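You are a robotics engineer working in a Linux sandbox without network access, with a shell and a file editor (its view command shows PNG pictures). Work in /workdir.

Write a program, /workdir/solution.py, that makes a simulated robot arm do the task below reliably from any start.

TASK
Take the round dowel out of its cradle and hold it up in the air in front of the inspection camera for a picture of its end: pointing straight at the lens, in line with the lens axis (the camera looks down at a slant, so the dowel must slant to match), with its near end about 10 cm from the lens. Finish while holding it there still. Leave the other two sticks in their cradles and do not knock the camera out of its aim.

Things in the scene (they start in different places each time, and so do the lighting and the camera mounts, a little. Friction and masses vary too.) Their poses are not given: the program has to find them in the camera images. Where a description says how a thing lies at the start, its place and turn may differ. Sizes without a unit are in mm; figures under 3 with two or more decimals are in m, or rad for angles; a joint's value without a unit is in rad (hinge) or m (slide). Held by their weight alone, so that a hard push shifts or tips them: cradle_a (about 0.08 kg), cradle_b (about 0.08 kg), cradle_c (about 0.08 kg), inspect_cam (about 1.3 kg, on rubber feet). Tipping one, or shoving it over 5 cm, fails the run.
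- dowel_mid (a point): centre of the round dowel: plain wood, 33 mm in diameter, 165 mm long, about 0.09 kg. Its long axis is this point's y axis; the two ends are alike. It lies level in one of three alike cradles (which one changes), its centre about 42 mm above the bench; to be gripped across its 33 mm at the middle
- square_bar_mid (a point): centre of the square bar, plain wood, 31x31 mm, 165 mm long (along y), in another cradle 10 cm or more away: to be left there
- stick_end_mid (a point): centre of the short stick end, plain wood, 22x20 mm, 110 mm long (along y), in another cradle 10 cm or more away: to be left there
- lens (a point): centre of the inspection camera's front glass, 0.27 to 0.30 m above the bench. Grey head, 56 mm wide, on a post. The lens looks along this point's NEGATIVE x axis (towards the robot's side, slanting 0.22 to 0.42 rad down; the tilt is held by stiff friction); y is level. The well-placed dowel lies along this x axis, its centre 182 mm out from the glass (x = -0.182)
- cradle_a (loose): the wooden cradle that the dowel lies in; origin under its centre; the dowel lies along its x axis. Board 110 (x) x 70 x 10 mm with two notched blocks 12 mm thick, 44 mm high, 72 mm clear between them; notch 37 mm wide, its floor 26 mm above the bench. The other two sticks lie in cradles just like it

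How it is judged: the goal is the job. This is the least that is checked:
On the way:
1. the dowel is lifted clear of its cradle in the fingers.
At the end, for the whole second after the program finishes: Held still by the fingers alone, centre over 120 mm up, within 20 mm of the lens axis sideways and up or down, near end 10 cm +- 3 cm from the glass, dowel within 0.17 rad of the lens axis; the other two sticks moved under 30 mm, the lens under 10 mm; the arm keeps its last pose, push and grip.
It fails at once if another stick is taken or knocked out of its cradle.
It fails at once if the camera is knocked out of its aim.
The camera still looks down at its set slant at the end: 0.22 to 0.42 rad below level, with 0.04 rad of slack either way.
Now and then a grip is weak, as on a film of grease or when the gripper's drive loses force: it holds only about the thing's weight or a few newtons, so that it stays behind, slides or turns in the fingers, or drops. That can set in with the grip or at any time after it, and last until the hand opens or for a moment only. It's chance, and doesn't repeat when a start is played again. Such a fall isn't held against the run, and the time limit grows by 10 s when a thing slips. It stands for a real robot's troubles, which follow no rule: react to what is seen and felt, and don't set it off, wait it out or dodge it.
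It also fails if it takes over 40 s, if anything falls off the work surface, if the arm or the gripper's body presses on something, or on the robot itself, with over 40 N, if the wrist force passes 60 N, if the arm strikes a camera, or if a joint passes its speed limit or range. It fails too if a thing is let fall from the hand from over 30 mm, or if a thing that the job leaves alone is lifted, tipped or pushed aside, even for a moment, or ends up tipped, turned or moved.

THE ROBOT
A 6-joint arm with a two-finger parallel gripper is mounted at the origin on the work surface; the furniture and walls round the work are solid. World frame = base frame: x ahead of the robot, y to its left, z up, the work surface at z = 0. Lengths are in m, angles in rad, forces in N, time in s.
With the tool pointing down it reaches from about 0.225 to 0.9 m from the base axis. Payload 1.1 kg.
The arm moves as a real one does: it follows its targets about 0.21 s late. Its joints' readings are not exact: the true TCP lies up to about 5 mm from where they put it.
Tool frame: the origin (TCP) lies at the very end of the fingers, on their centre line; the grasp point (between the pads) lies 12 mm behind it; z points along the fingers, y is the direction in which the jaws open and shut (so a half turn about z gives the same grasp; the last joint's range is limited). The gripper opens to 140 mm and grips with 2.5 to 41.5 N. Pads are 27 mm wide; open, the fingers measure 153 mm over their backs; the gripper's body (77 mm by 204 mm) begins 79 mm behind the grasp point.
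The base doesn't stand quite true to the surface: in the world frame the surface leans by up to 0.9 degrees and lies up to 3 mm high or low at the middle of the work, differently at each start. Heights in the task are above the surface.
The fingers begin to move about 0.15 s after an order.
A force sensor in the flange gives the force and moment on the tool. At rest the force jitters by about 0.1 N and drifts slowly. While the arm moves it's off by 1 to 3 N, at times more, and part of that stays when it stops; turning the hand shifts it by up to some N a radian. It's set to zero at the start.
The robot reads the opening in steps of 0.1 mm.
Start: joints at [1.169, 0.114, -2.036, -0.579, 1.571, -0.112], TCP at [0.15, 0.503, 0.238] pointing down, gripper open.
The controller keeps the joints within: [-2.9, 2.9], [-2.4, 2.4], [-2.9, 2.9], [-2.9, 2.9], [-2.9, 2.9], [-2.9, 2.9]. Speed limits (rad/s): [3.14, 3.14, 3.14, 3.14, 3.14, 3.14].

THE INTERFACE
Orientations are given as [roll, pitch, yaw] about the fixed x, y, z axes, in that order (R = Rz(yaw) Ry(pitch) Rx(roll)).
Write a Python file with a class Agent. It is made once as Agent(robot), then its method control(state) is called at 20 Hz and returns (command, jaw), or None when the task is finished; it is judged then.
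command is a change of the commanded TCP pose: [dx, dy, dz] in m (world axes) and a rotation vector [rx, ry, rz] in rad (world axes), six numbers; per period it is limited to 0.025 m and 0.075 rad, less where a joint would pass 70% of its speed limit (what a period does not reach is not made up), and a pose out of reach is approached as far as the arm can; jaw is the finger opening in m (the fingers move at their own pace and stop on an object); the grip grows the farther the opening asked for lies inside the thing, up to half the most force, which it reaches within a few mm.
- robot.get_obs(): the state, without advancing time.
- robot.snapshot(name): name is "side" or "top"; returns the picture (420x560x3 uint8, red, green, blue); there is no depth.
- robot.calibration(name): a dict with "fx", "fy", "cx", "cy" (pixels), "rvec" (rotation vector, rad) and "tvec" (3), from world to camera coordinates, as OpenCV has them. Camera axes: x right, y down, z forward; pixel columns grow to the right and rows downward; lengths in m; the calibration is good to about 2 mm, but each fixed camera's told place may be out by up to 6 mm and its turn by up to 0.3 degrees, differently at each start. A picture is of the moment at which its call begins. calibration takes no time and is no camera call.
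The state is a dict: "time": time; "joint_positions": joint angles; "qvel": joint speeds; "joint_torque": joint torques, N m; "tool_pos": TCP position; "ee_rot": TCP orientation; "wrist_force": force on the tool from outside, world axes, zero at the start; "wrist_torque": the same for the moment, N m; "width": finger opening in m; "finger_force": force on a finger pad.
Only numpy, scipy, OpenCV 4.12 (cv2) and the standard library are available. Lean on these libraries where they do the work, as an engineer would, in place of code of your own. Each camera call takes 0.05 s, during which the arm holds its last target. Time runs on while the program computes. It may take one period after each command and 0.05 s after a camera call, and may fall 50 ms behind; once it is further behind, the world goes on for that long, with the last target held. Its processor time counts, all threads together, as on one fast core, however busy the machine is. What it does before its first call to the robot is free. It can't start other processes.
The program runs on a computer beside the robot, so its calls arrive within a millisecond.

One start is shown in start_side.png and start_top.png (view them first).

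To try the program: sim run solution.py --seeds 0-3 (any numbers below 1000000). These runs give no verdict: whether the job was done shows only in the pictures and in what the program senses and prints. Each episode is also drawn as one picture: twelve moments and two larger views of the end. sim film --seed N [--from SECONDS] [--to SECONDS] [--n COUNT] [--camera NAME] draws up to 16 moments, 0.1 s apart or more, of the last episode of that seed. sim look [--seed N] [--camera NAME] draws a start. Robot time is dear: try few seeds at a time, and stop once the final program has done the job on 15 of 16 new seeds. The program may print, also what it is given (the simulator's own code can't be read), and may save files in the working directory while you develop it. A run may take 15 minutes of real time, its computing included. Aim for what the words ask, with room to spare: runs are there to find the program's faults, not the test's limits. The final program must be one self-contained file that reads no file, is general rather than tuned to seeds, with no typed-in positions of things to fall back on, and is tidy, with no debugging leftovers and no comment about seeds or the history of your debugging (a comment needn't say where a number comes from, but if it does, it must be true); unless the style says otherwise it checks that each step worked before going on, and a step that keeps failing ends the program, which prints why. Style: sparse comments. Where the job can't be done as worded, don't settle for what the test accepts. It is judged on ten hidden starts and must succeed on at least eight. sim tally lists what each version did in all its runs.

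View /workdir/start_side.png

View /workdir/start_top.png

```bash
cd /workdir; ls -la; sim --help; sim run --help; sim look --help; sim film --help; nproc; python3 -c "import sys,numpy,scipy,cv2;print(sys.version,numpy.__version__,scipy.__version__,cv2.__version__)"
```

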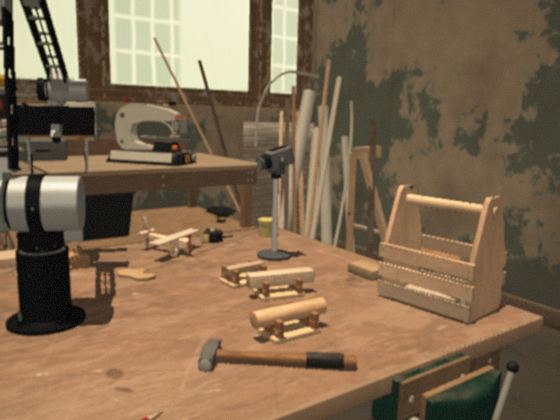

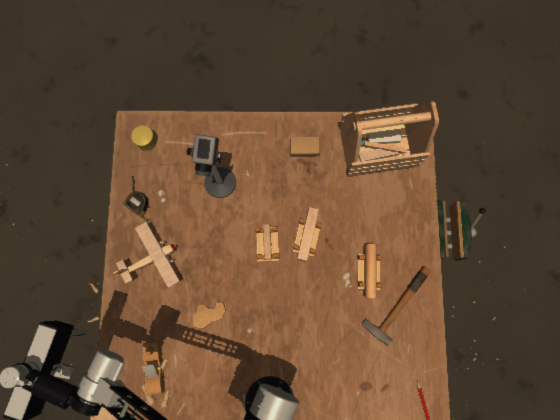

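```text
total 652
drwxr-xr-x  3 agent agent   4096 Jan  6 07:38 .
drwxr-xr-x 23 root  root    4096 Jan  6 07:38 ..
drwxr-xr-x  2 agent agent   4096 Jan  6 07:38 pics
-rw-r--r--  1 agent agent 381566 Jan  1  1970 start_side.png
-rw-r--r--  1 agent agent 268050 Jan  1  1970 start_top.png
usage: sim [-h] {run,look,film,tally} ...

positional arguments:
  {run,look,film,tally}

options:
  -h, --help            show this help message and exit
usage: sim run [-h] [--seeds SEEDS] [--film] program

positional arguments:
  program

options:
  -h, --help     show this help message and exit
  --seeds SEEDS
  --film
usage: sim look [-h] [--seed SEED] [--camera CAMERA]

options:
  -h, --help       show this help message and exit
  --seed SEED
  --camera CAMERA
usage: sim film [-h] [--seed SEED] [--from START] [--to STOP] [--n N]
                [--camera CAMERA]

options:
  -h, --help       show this help message and exit
  --seed SEED
  --from START
  --to STOP
  --n N
  --camera CAMERA
4
3.13.15 (main, Aug  5 2026, 12:25:43) [GCC 15.3.0] 2.3.5 1.16.1 4.12.0
```

```bash
cd /workdir; mkdir -p data; cat > grab.py <<'E'
import numpy as np, cv2, pickle, time, os
class Agent:
    def __init__(s, robot):
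        s.r=robot
        d={}
        d['obs']=robot.get_obs()
        for n in ('side','top'):
            d[n]=[robot.snapshot(n) for _ in range(4)]
            d['cal_'+n]=robot.calibration(n)
            print(n,d['cal_'+n])
        print(d['obs'])
        k=len([f for f in os.listdir('/workdir/data') if f.startswith('g')])
        pickle.dump(d,open('/workdir/data/g%d_%d.pkl'%(k,os.getpid()),'wb'))
    def control(s,st): return None
E
sim run grab.py --seeds 0-1; ls data pics; sim look --seed 2; sim look --seed 2 --camera top; ls pics; sim tally
```

```text
seed 0: ran (1.7 s)
  peaks (forces smoothed over 0.04 s; joint_speed as a share of its limit): {'wrist_N': 0.03, 'joint_speed': 0.0}
  printed:
    side {'fx': 519.0467928063002, 'fy': 519.0467928063002, 'cx': 283.6577251283234, 'cy': 209.99918060494468, 'rvec': array([ 1.67158166, -0.56723422,  0.43561711]), 'tvec': array([-0.46462715,  0.24397198,  1.06738503])}
    top {'fx': 464.5374360824016, 'fy': 464.5374360824016, 'cx': 283.39848643058343, 'cy': 212.4314150938783, 'rvec': array([ 2.11739765, -2.11318708,  0.20221252]), 'tvec': array([-0.01845131,  0.58896379,  1.38417627])}
    {'time': 0.0, 'joint_positions': array([ 1.16899336,  0.11381281, -2.03696645, -0.57775751,  1.57080478,
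           -0.11202019]), 'qvel': array([ 0.00050963, -0.00066201, -0.00168495, -0.00056605, -0.00149531,
           -0.00038671]), 'joint_torque': array([  0.01772756, -14.66915002,  10.23027068,  -2.19255405,
            -0.01550551,   0.01918846]), 'tool_pos': array([0.14971601, 0.5023909 , 0.23772481]), 'ee_rot': array([-3.14133548e+00,  2.21052434e-03,  1.28101383e+00]), 'wrist_force': array([0., 0., 0.]), 'wrist_torque': array([-8.21015035e-05, -1.15519438e-03,  6.98789097e-04]), 'finger_force': 0.0, 'width': 0.13968}
seed 1: ran (1.7 s)
  peaks (forces smoothed over 0.04 s; joint_speed as a share of its limit): {'wrist_N': 0.03, 'joint_speed': 0.0}
  printed:
    side {'fx': 519.0467928063002, 'fy': 519.0467928063002, 'cx': 283.6577251283234, 'cy': 209.99918060494468, 'rvec': array([ 1.72097545, -0.56988891,  0.42757726]), 'tvec': array([-0.47392895,  0.23149008,  1.06859602])}
    top {'fx': 464.5374360824016, 'fy': 464.5374360824016, 'cx': 283.39848643058343, 'cy': 212.4314150938783, 'rvec': array([ 2.12074615, -2.16061609,  0.17819533]), 'tvec': array([-0.02400763,  0.55503451,  1.39723279])}
    {'time': 0.0, 'joint_positions': array([ 1.1690113 ,  0.11382184, -2.03698904, -0.57776312,  1.57081281,
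           -0.11199525]), 'qvel': array([-0.00011815,  0.0001461 , -0.00131346, -0.00040306,  0.00126101,
            0.0014152 ]), 'joint_torque': array([ -0.11760105, -14.51725356,  10.33475921,  -2.19648855,
             0.03045268,   0.04446959]), 'tool_pos': array([0.14970186, 0.50238627, 0.23771032]), 'ee_rot': array([-3.14132465e+00,  2.23548135e-03,  1.28100682e+00]), 'wrist_force': array([0., 0., 0.]), 'wrist_torque': array([0.01338936, 0.00892573, 0.00504526]), 'finger_force': 0.0, 'width': 0.13968}
2 run
data:
g0_865.pkl
g1_866.pkl

pics:
picture: /workdir/pics/look_1.png
picture: /workdir/pics/look_2.png
look_1.png
look_2.png
version 1, grab.py: 2 runs, on seeds 0-1; peak wrist force 0 N, highest fall 0 mm, largest shift of a thing to be left alone 0 mm
The program as it stands hasn't run.
```

```bash
cd /workdir; python3 -c "
import cv2,pickle,glob,numpy as np
for f in sorted(glob.glob('pics/*')): print(f,cv2.imread(f).shape)
for i,f in enumerate(sorted(glob.glob('data/g*'))):
    d=pickle.load(open(f,'rb'))
    for n in ('side','top'):
        a=np.array(d[n],float); print(n,a.std(0,ddof=1).mean())
        c=d['cal_'+n];R=cv2.Rodrigues(c['rvec'])[0];print(-R.T@c['tvec'],R[2])
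    s=np.mean(d['side'],0).astype('u1')[120:360,180:400];t=np.mean(d['top'],0).astype('u1')[100:340,170:410]
    cv2.imwrite('v%d.png'%i,cv2.resize(np.hstack([s,t]),None,fx=4,fy=4,interpolation=cv2.INTER_CUBIC)[...,::-1])
"
```

View /workdir/v0.png

View /workdir/v1.png

View /workdir/pics/look_1.png

```text
pics/look_1.png (420, 560, 3)
pics/look_2.png (420, 560, 3)
side 2.0876044143447063
[-0.20999167 -1.09580058  0.41211177] [ 0.57669757  0.79834614 -0.17338787]
top 0.44937318556269934
[ 0.30717073 -0.02631605  1.4724525 ] [ 0.19541157  0.00626608 -0.98070131]
side 1.963552729459705
[-0.18696688 -1.0869653   0.45126885] [ 0.56614629  0.79444818 -0.21984192]
top 0.45855009564309757
[ 0.32477942 -0.02350924  1.46794577] [ 0.15932087 -0.00751189 -0.98719827]
```

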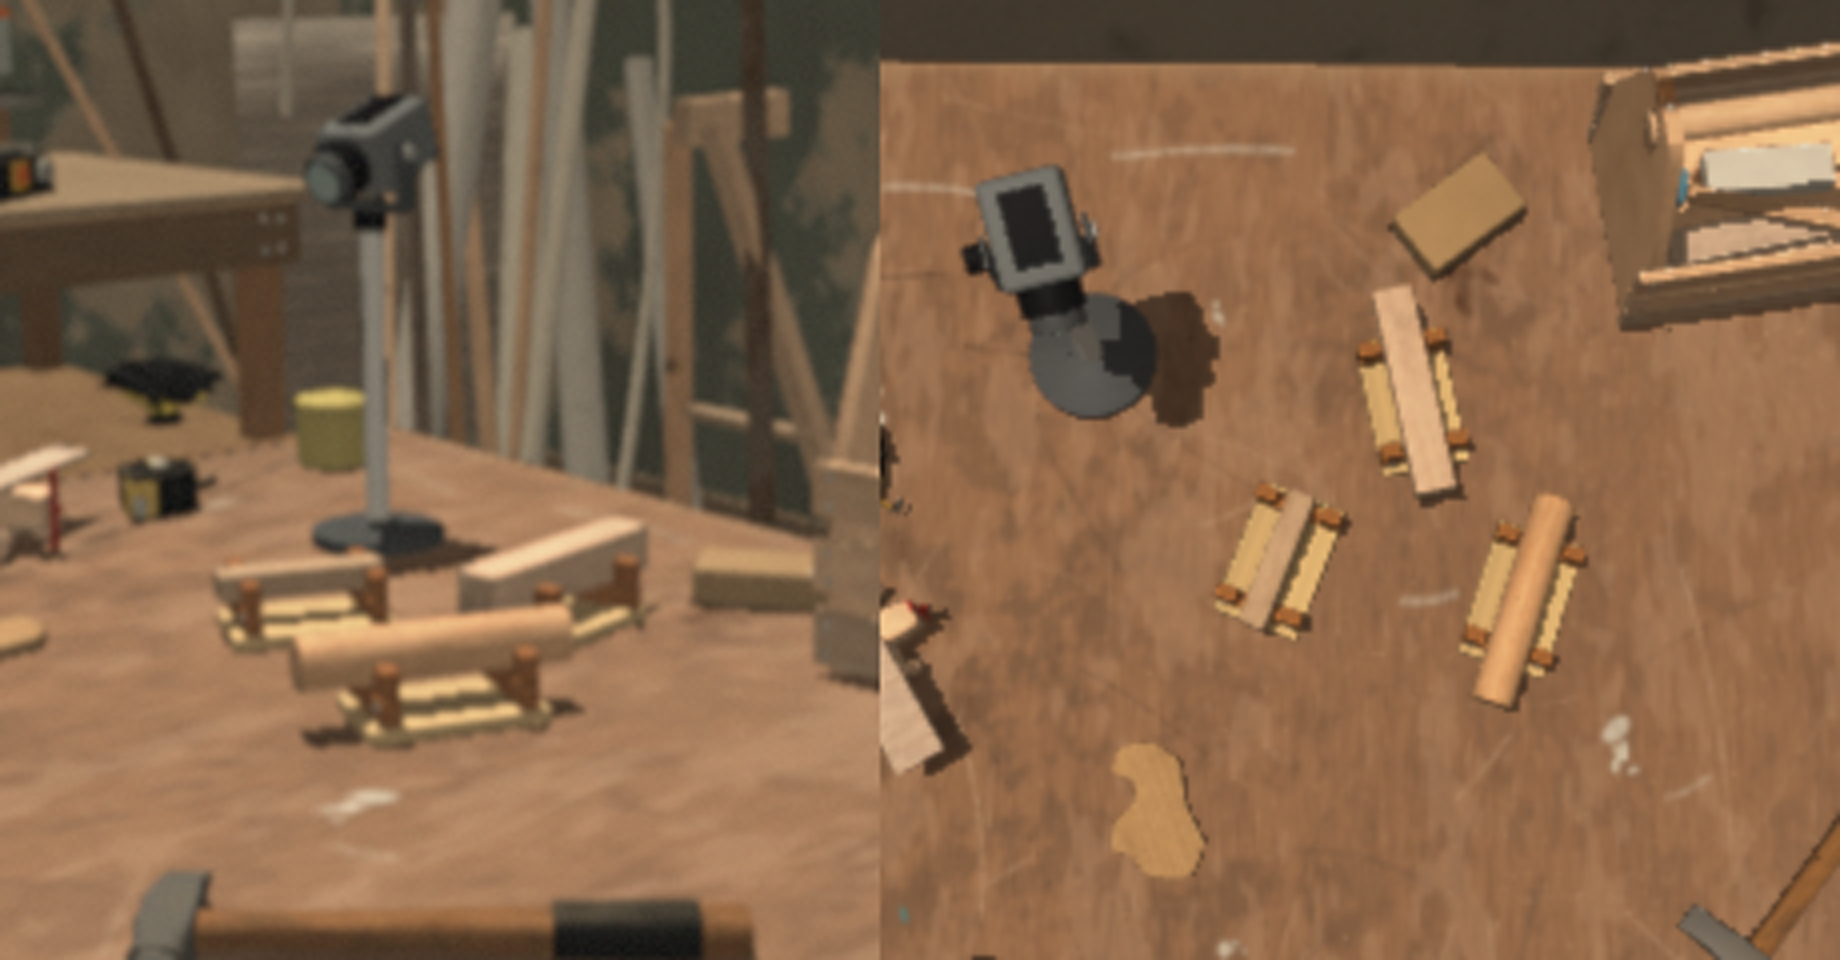

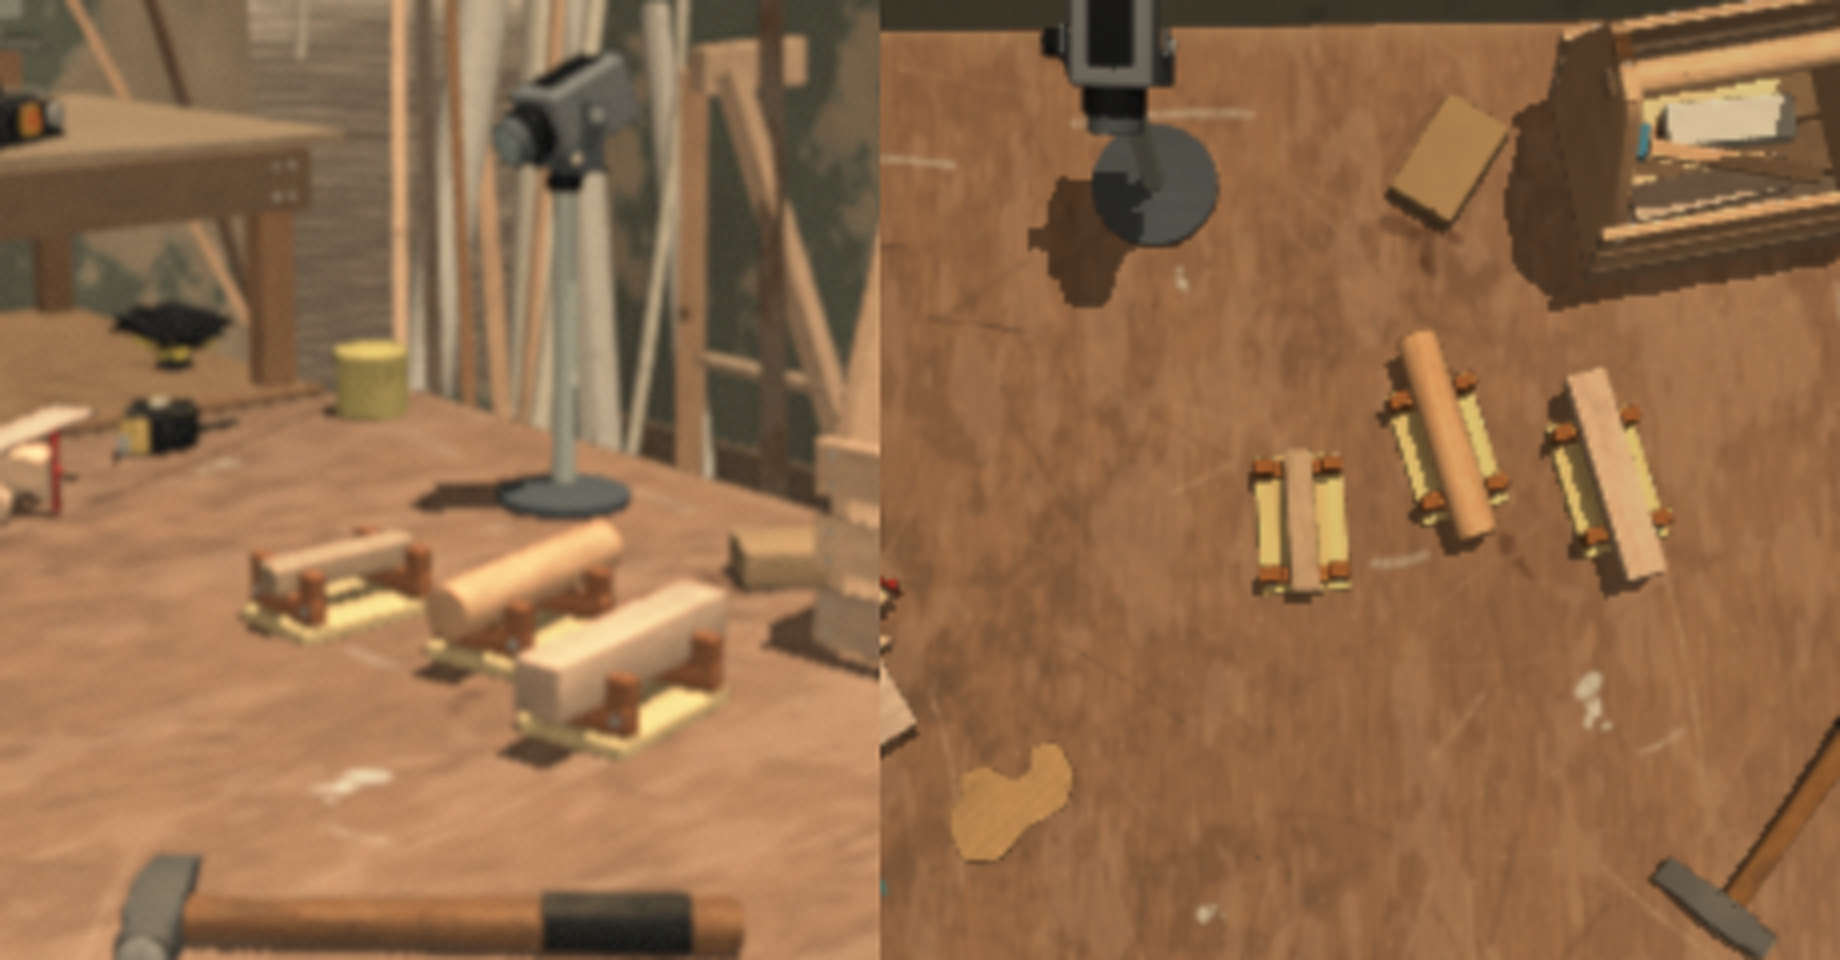

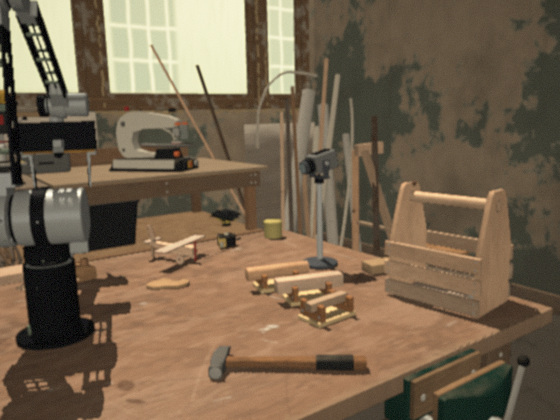

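```bash
cd /workdir; sed -i 's/^ *print.*$//' grab.py; sim run grab.py --seeds 2-11 | grep -v peaks; ls -t data; sim look --seed 2 --camera foo
```

```text
seed 2: ran (1.7 s)
seed 3: ran (1.7 s)
seed 4: ran (1.7 s)
seed 5: ran (1.7 s)
seed 6: ran (1.7 s)
seed 7: ran (1.7 s)
seed 8: ran (1.7 s)
seed 9: ran (1.7 s)
seed 10: ran (1.7 s)
seed 11: ran (1.7 s)
10 run
g11_1034.pkl
g10_1026.pkl
g9_1008.pkl
g8_1005.pkl
g7_997.pkl
g6_994.pkl
g5_965.pkl
g4_962.pkl
g3_960.pkl
g2_961.pkl
g1_866.pkl
g0_865.pkl
refused: cameras: side, top
```

```bash
cd /workdir; cat > ds.py <<'E'
import pickle,glob,numpy as np,cv2
def load():
    fs=sorted(glob.glob('/workdir/data/g*.pkl'),key=lambda f:int(f.split('/g')[-1].split('_')[0]))
    return [pickle.load(open(f,'rb')) for f in fs]
E
python3 -c "
from ds import *
D=load()
T=[np.mean(d['top'],0).astype('u1')[70:340,150:440] for d in D]
S=[np.mean(d['side'],0).astype('u1')[110:380,160:450] for d in D]
for n,L in(('T',T),('S',S)):
    m=np.vstack([np.hstack(L[i:i+4]) for i in (0,4,8)])
    cv2.imwrite(n+'.png',cv2.resize(m,None,fx=1.7,fy=1.7,interpolation=cv2.INTER_CUBIC)[...,::-1])
"
```

View /workdir/T.png

View /workdir/S.png

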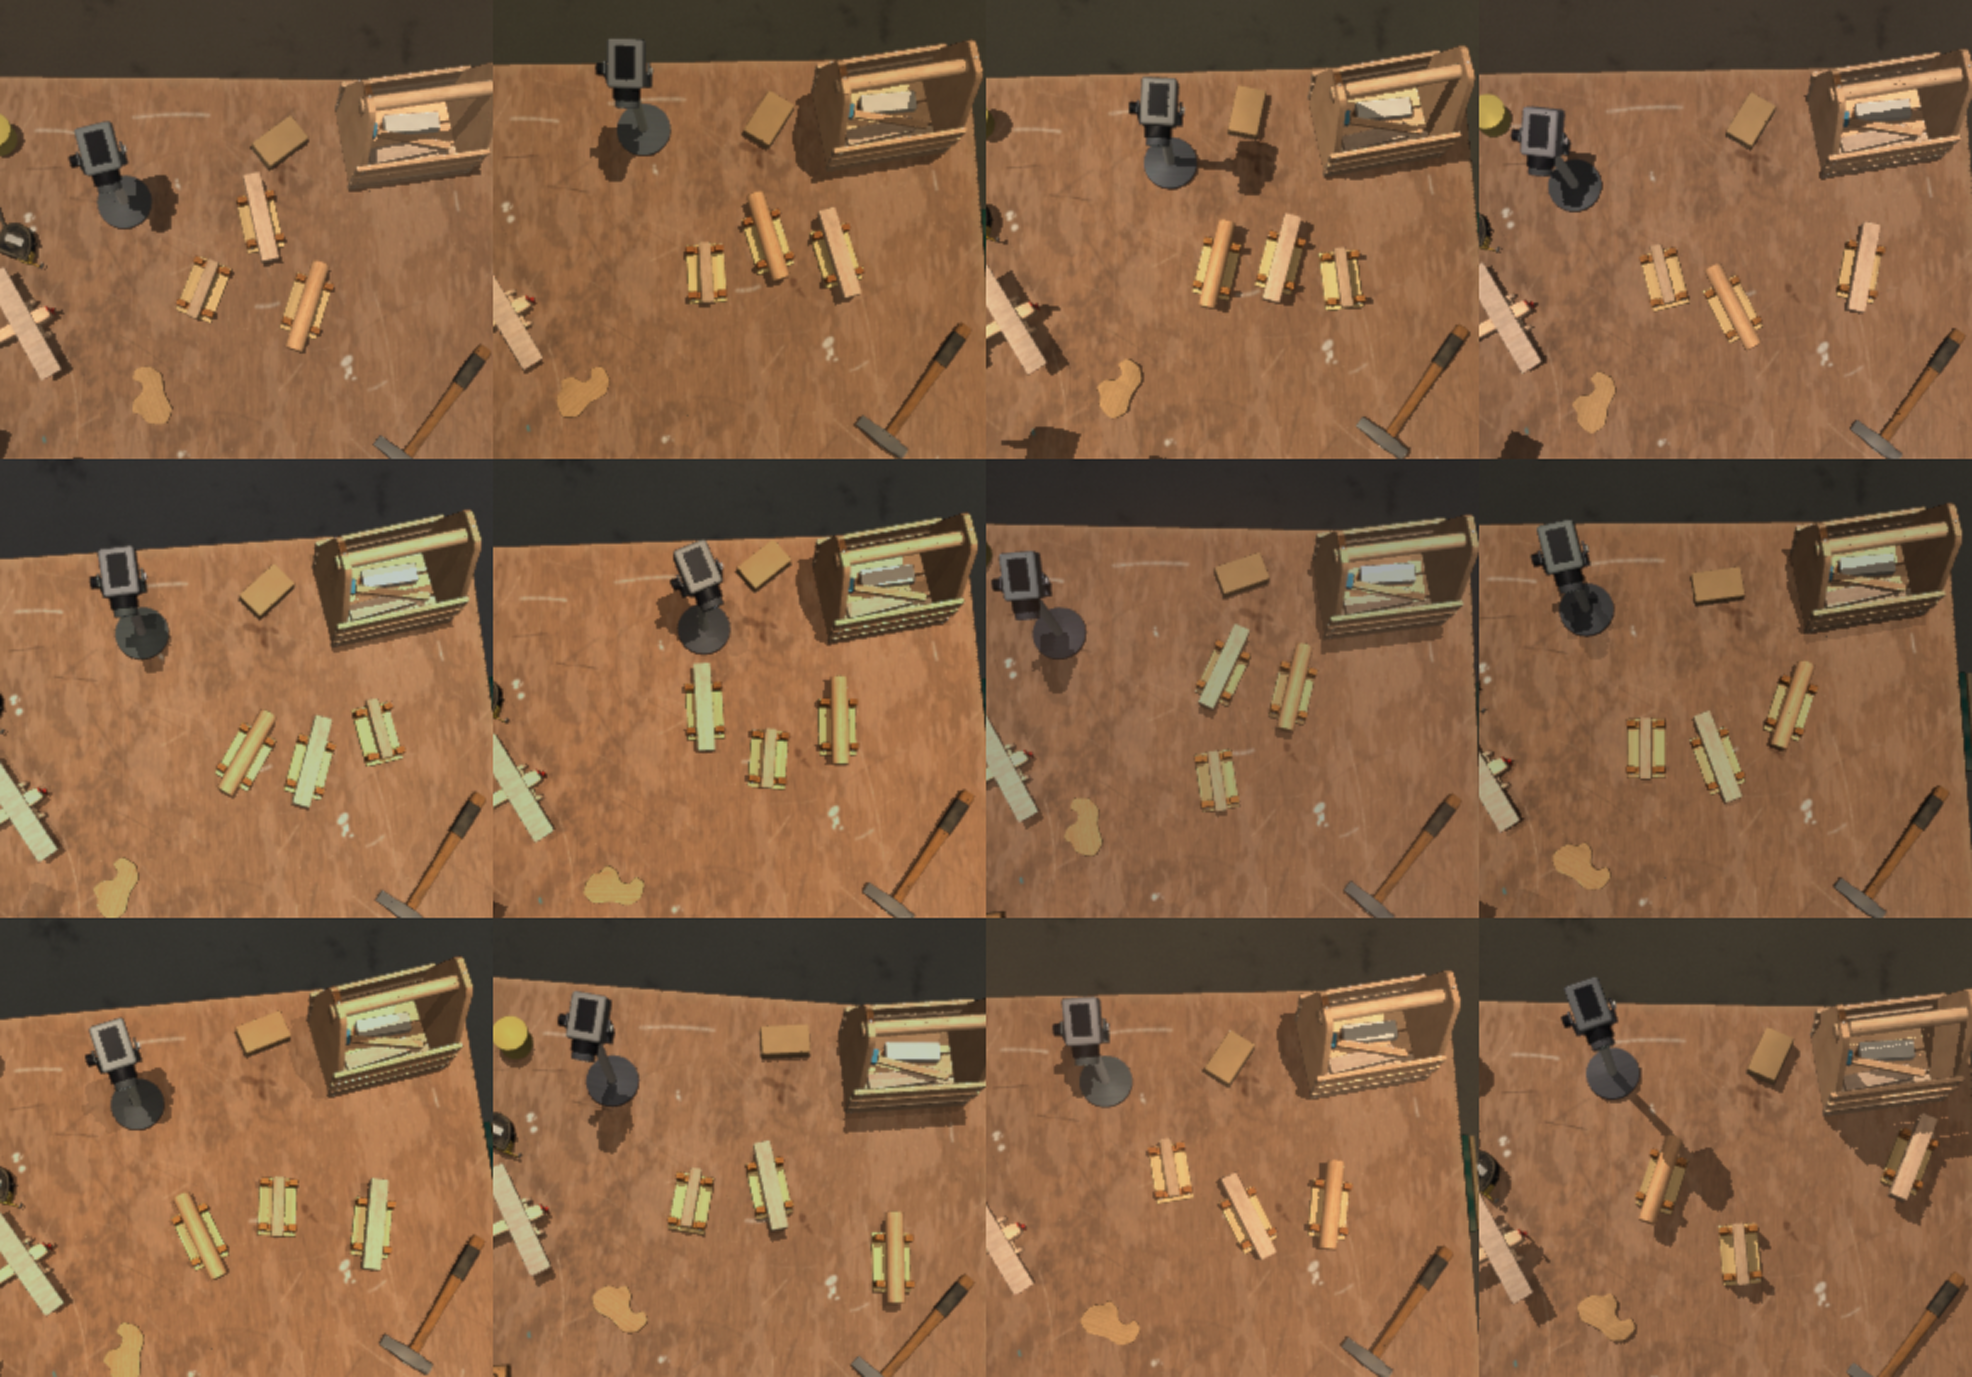

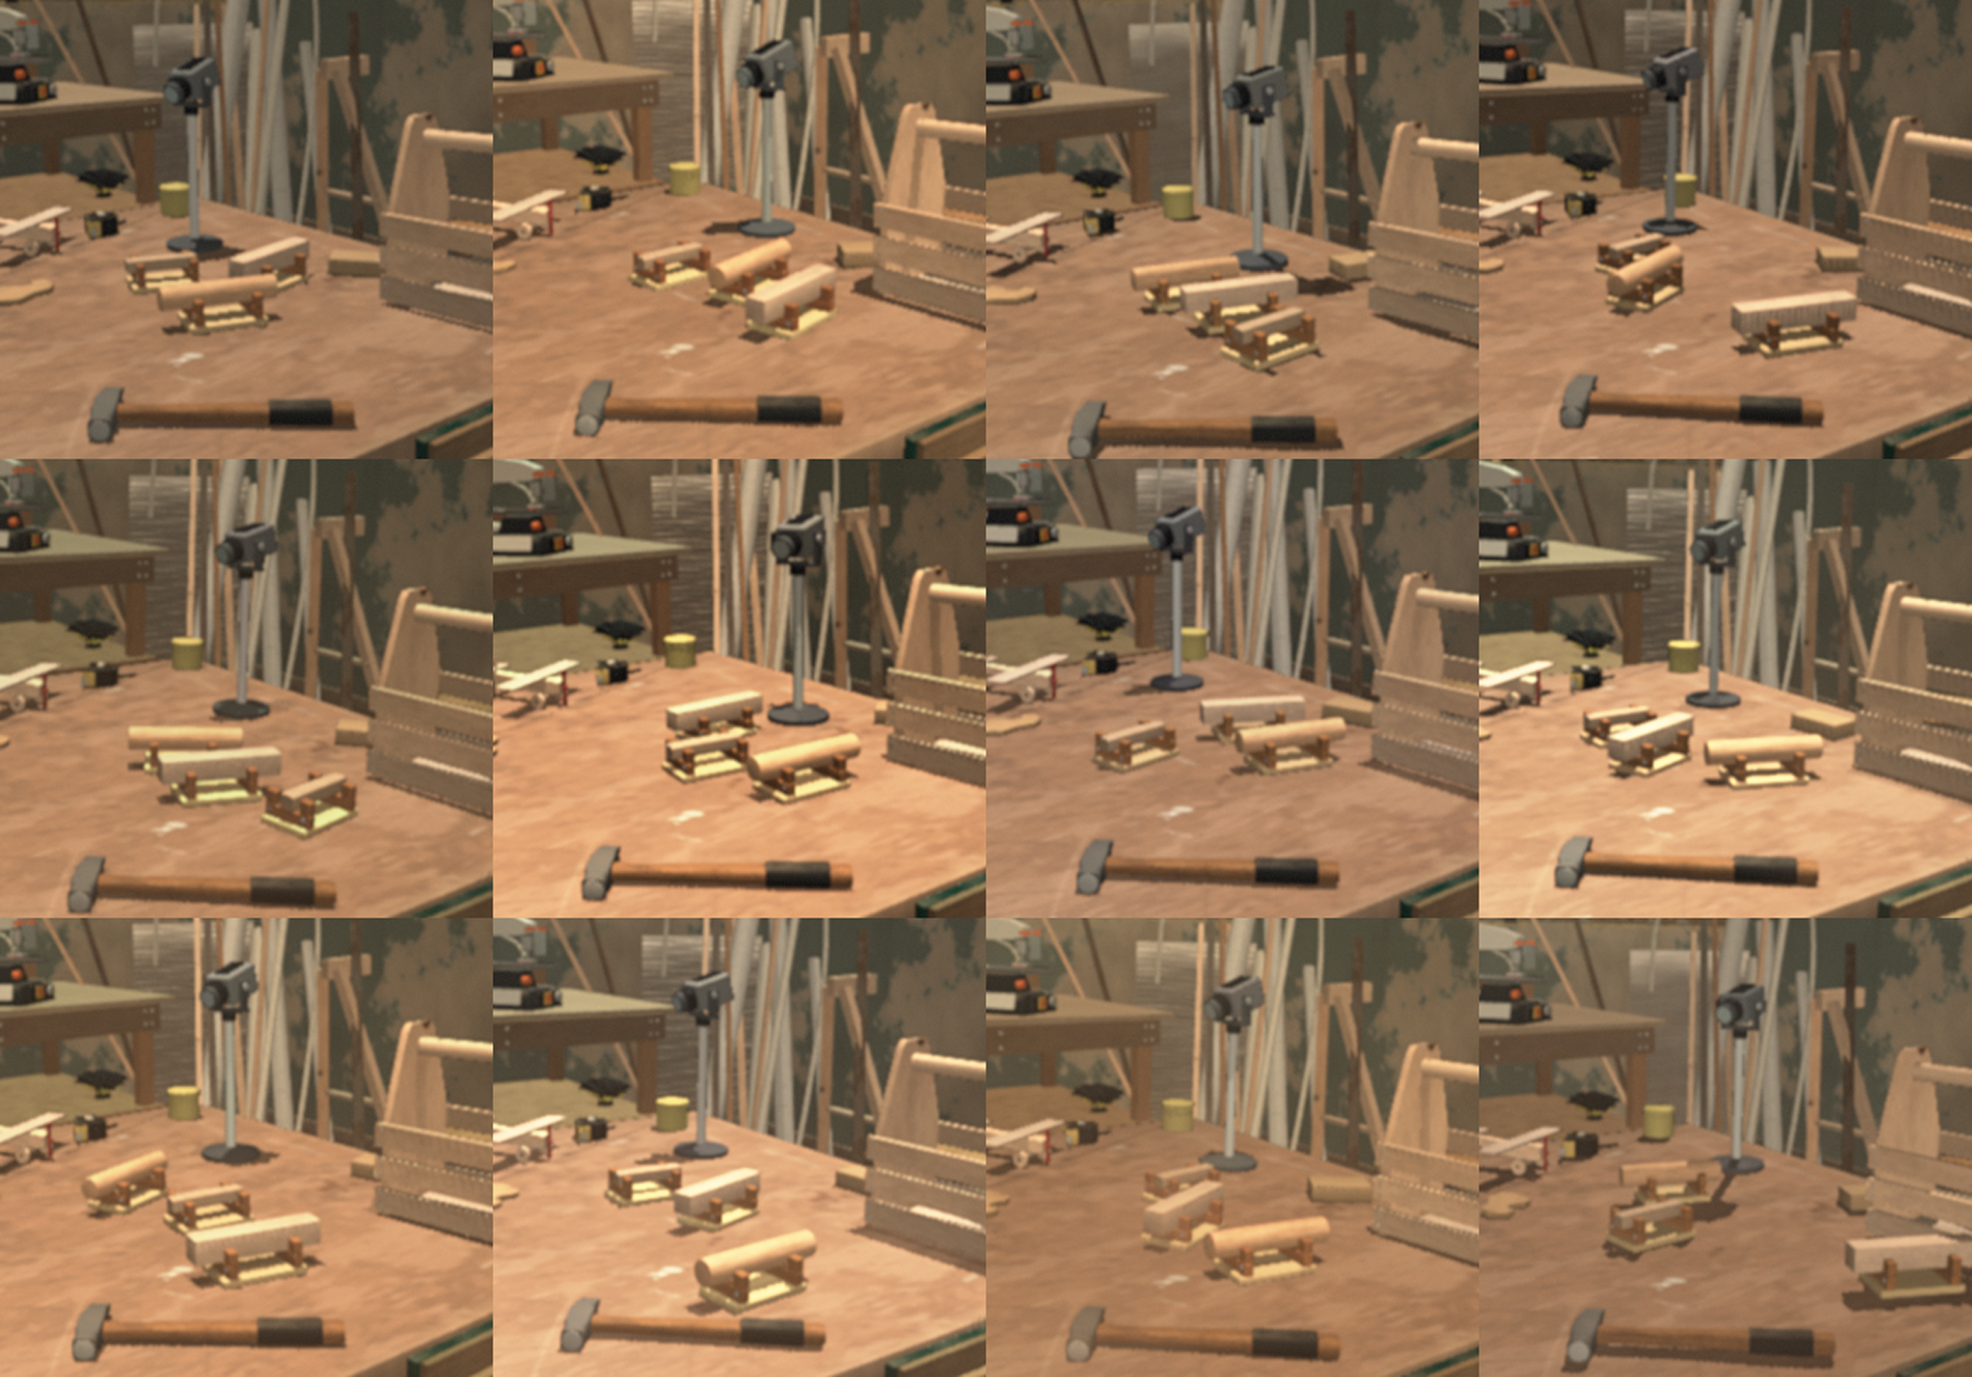

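```bash
cd /workdir; cat > z.py <<'E'
from ds import *
D=load()
tp=[(97,150),(625,63),(1159,100),(1541,130),(119,570),(699,565),(1020,575),(1562,546),(114,1045),(589,1015),(1081,1020),(1588,1003)]
sp=[(192,82),(767,65),(1254,88),(1673,70),(247,545),(798,535),(1177,528),(1718,542),(230,987),(703,993),(1233,1000),(1741,1007)]
T=[];S=[];PT=[];PS=[]
for i,d in enumerate(D):
    u,v=tp[i];u=int(u/1.7-290*(i%4)+150);v=int(v/1.7-270*(i//4)+70);PT.append((u,v))
    T.append(np.mean(d['top'],0)[v-21:v+33,u-24:u+24])
    u,v=sp[i];u=int(u/1.7-290*(i%4)+160);v=int(v/1.7-270*(i//4)+110);PS.append((u,v))
    S.append(np.mean(d['side'],0)[v-22:v+26,u-24:u+24])
print(PT,PS)
for n,L in(('T',T),('S',S)):
    m=np.vstack([np.hstack(L[i:i+4]) for i in (0,4,8)])
    m=(255*np.clip(m/200,0,1)**.7).astype('u1')
    cv2.imwrite(n+'.png',cv2.resize(m,None,fx=9,fy=9,interpolation=cv2.INTER_CUBIC)[...,::-1])
E
python3 z.py
```

View /workdir/T.png

View /workdir/S.png

```text
[(207, 158), (227, 107), (251, 128), (186, 146), (220, 135), (271, 132), (170, 138), (198, 121), (217, 144), (206, 127), (205, 130), (214, 120)] [(272, 158), (321, 148), (317, 161), (274, 151), (305, 160), (339, 154), (272, 150), (300, 158), (295, 150), (283, 154), (305, 158), (314, 162)]
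```

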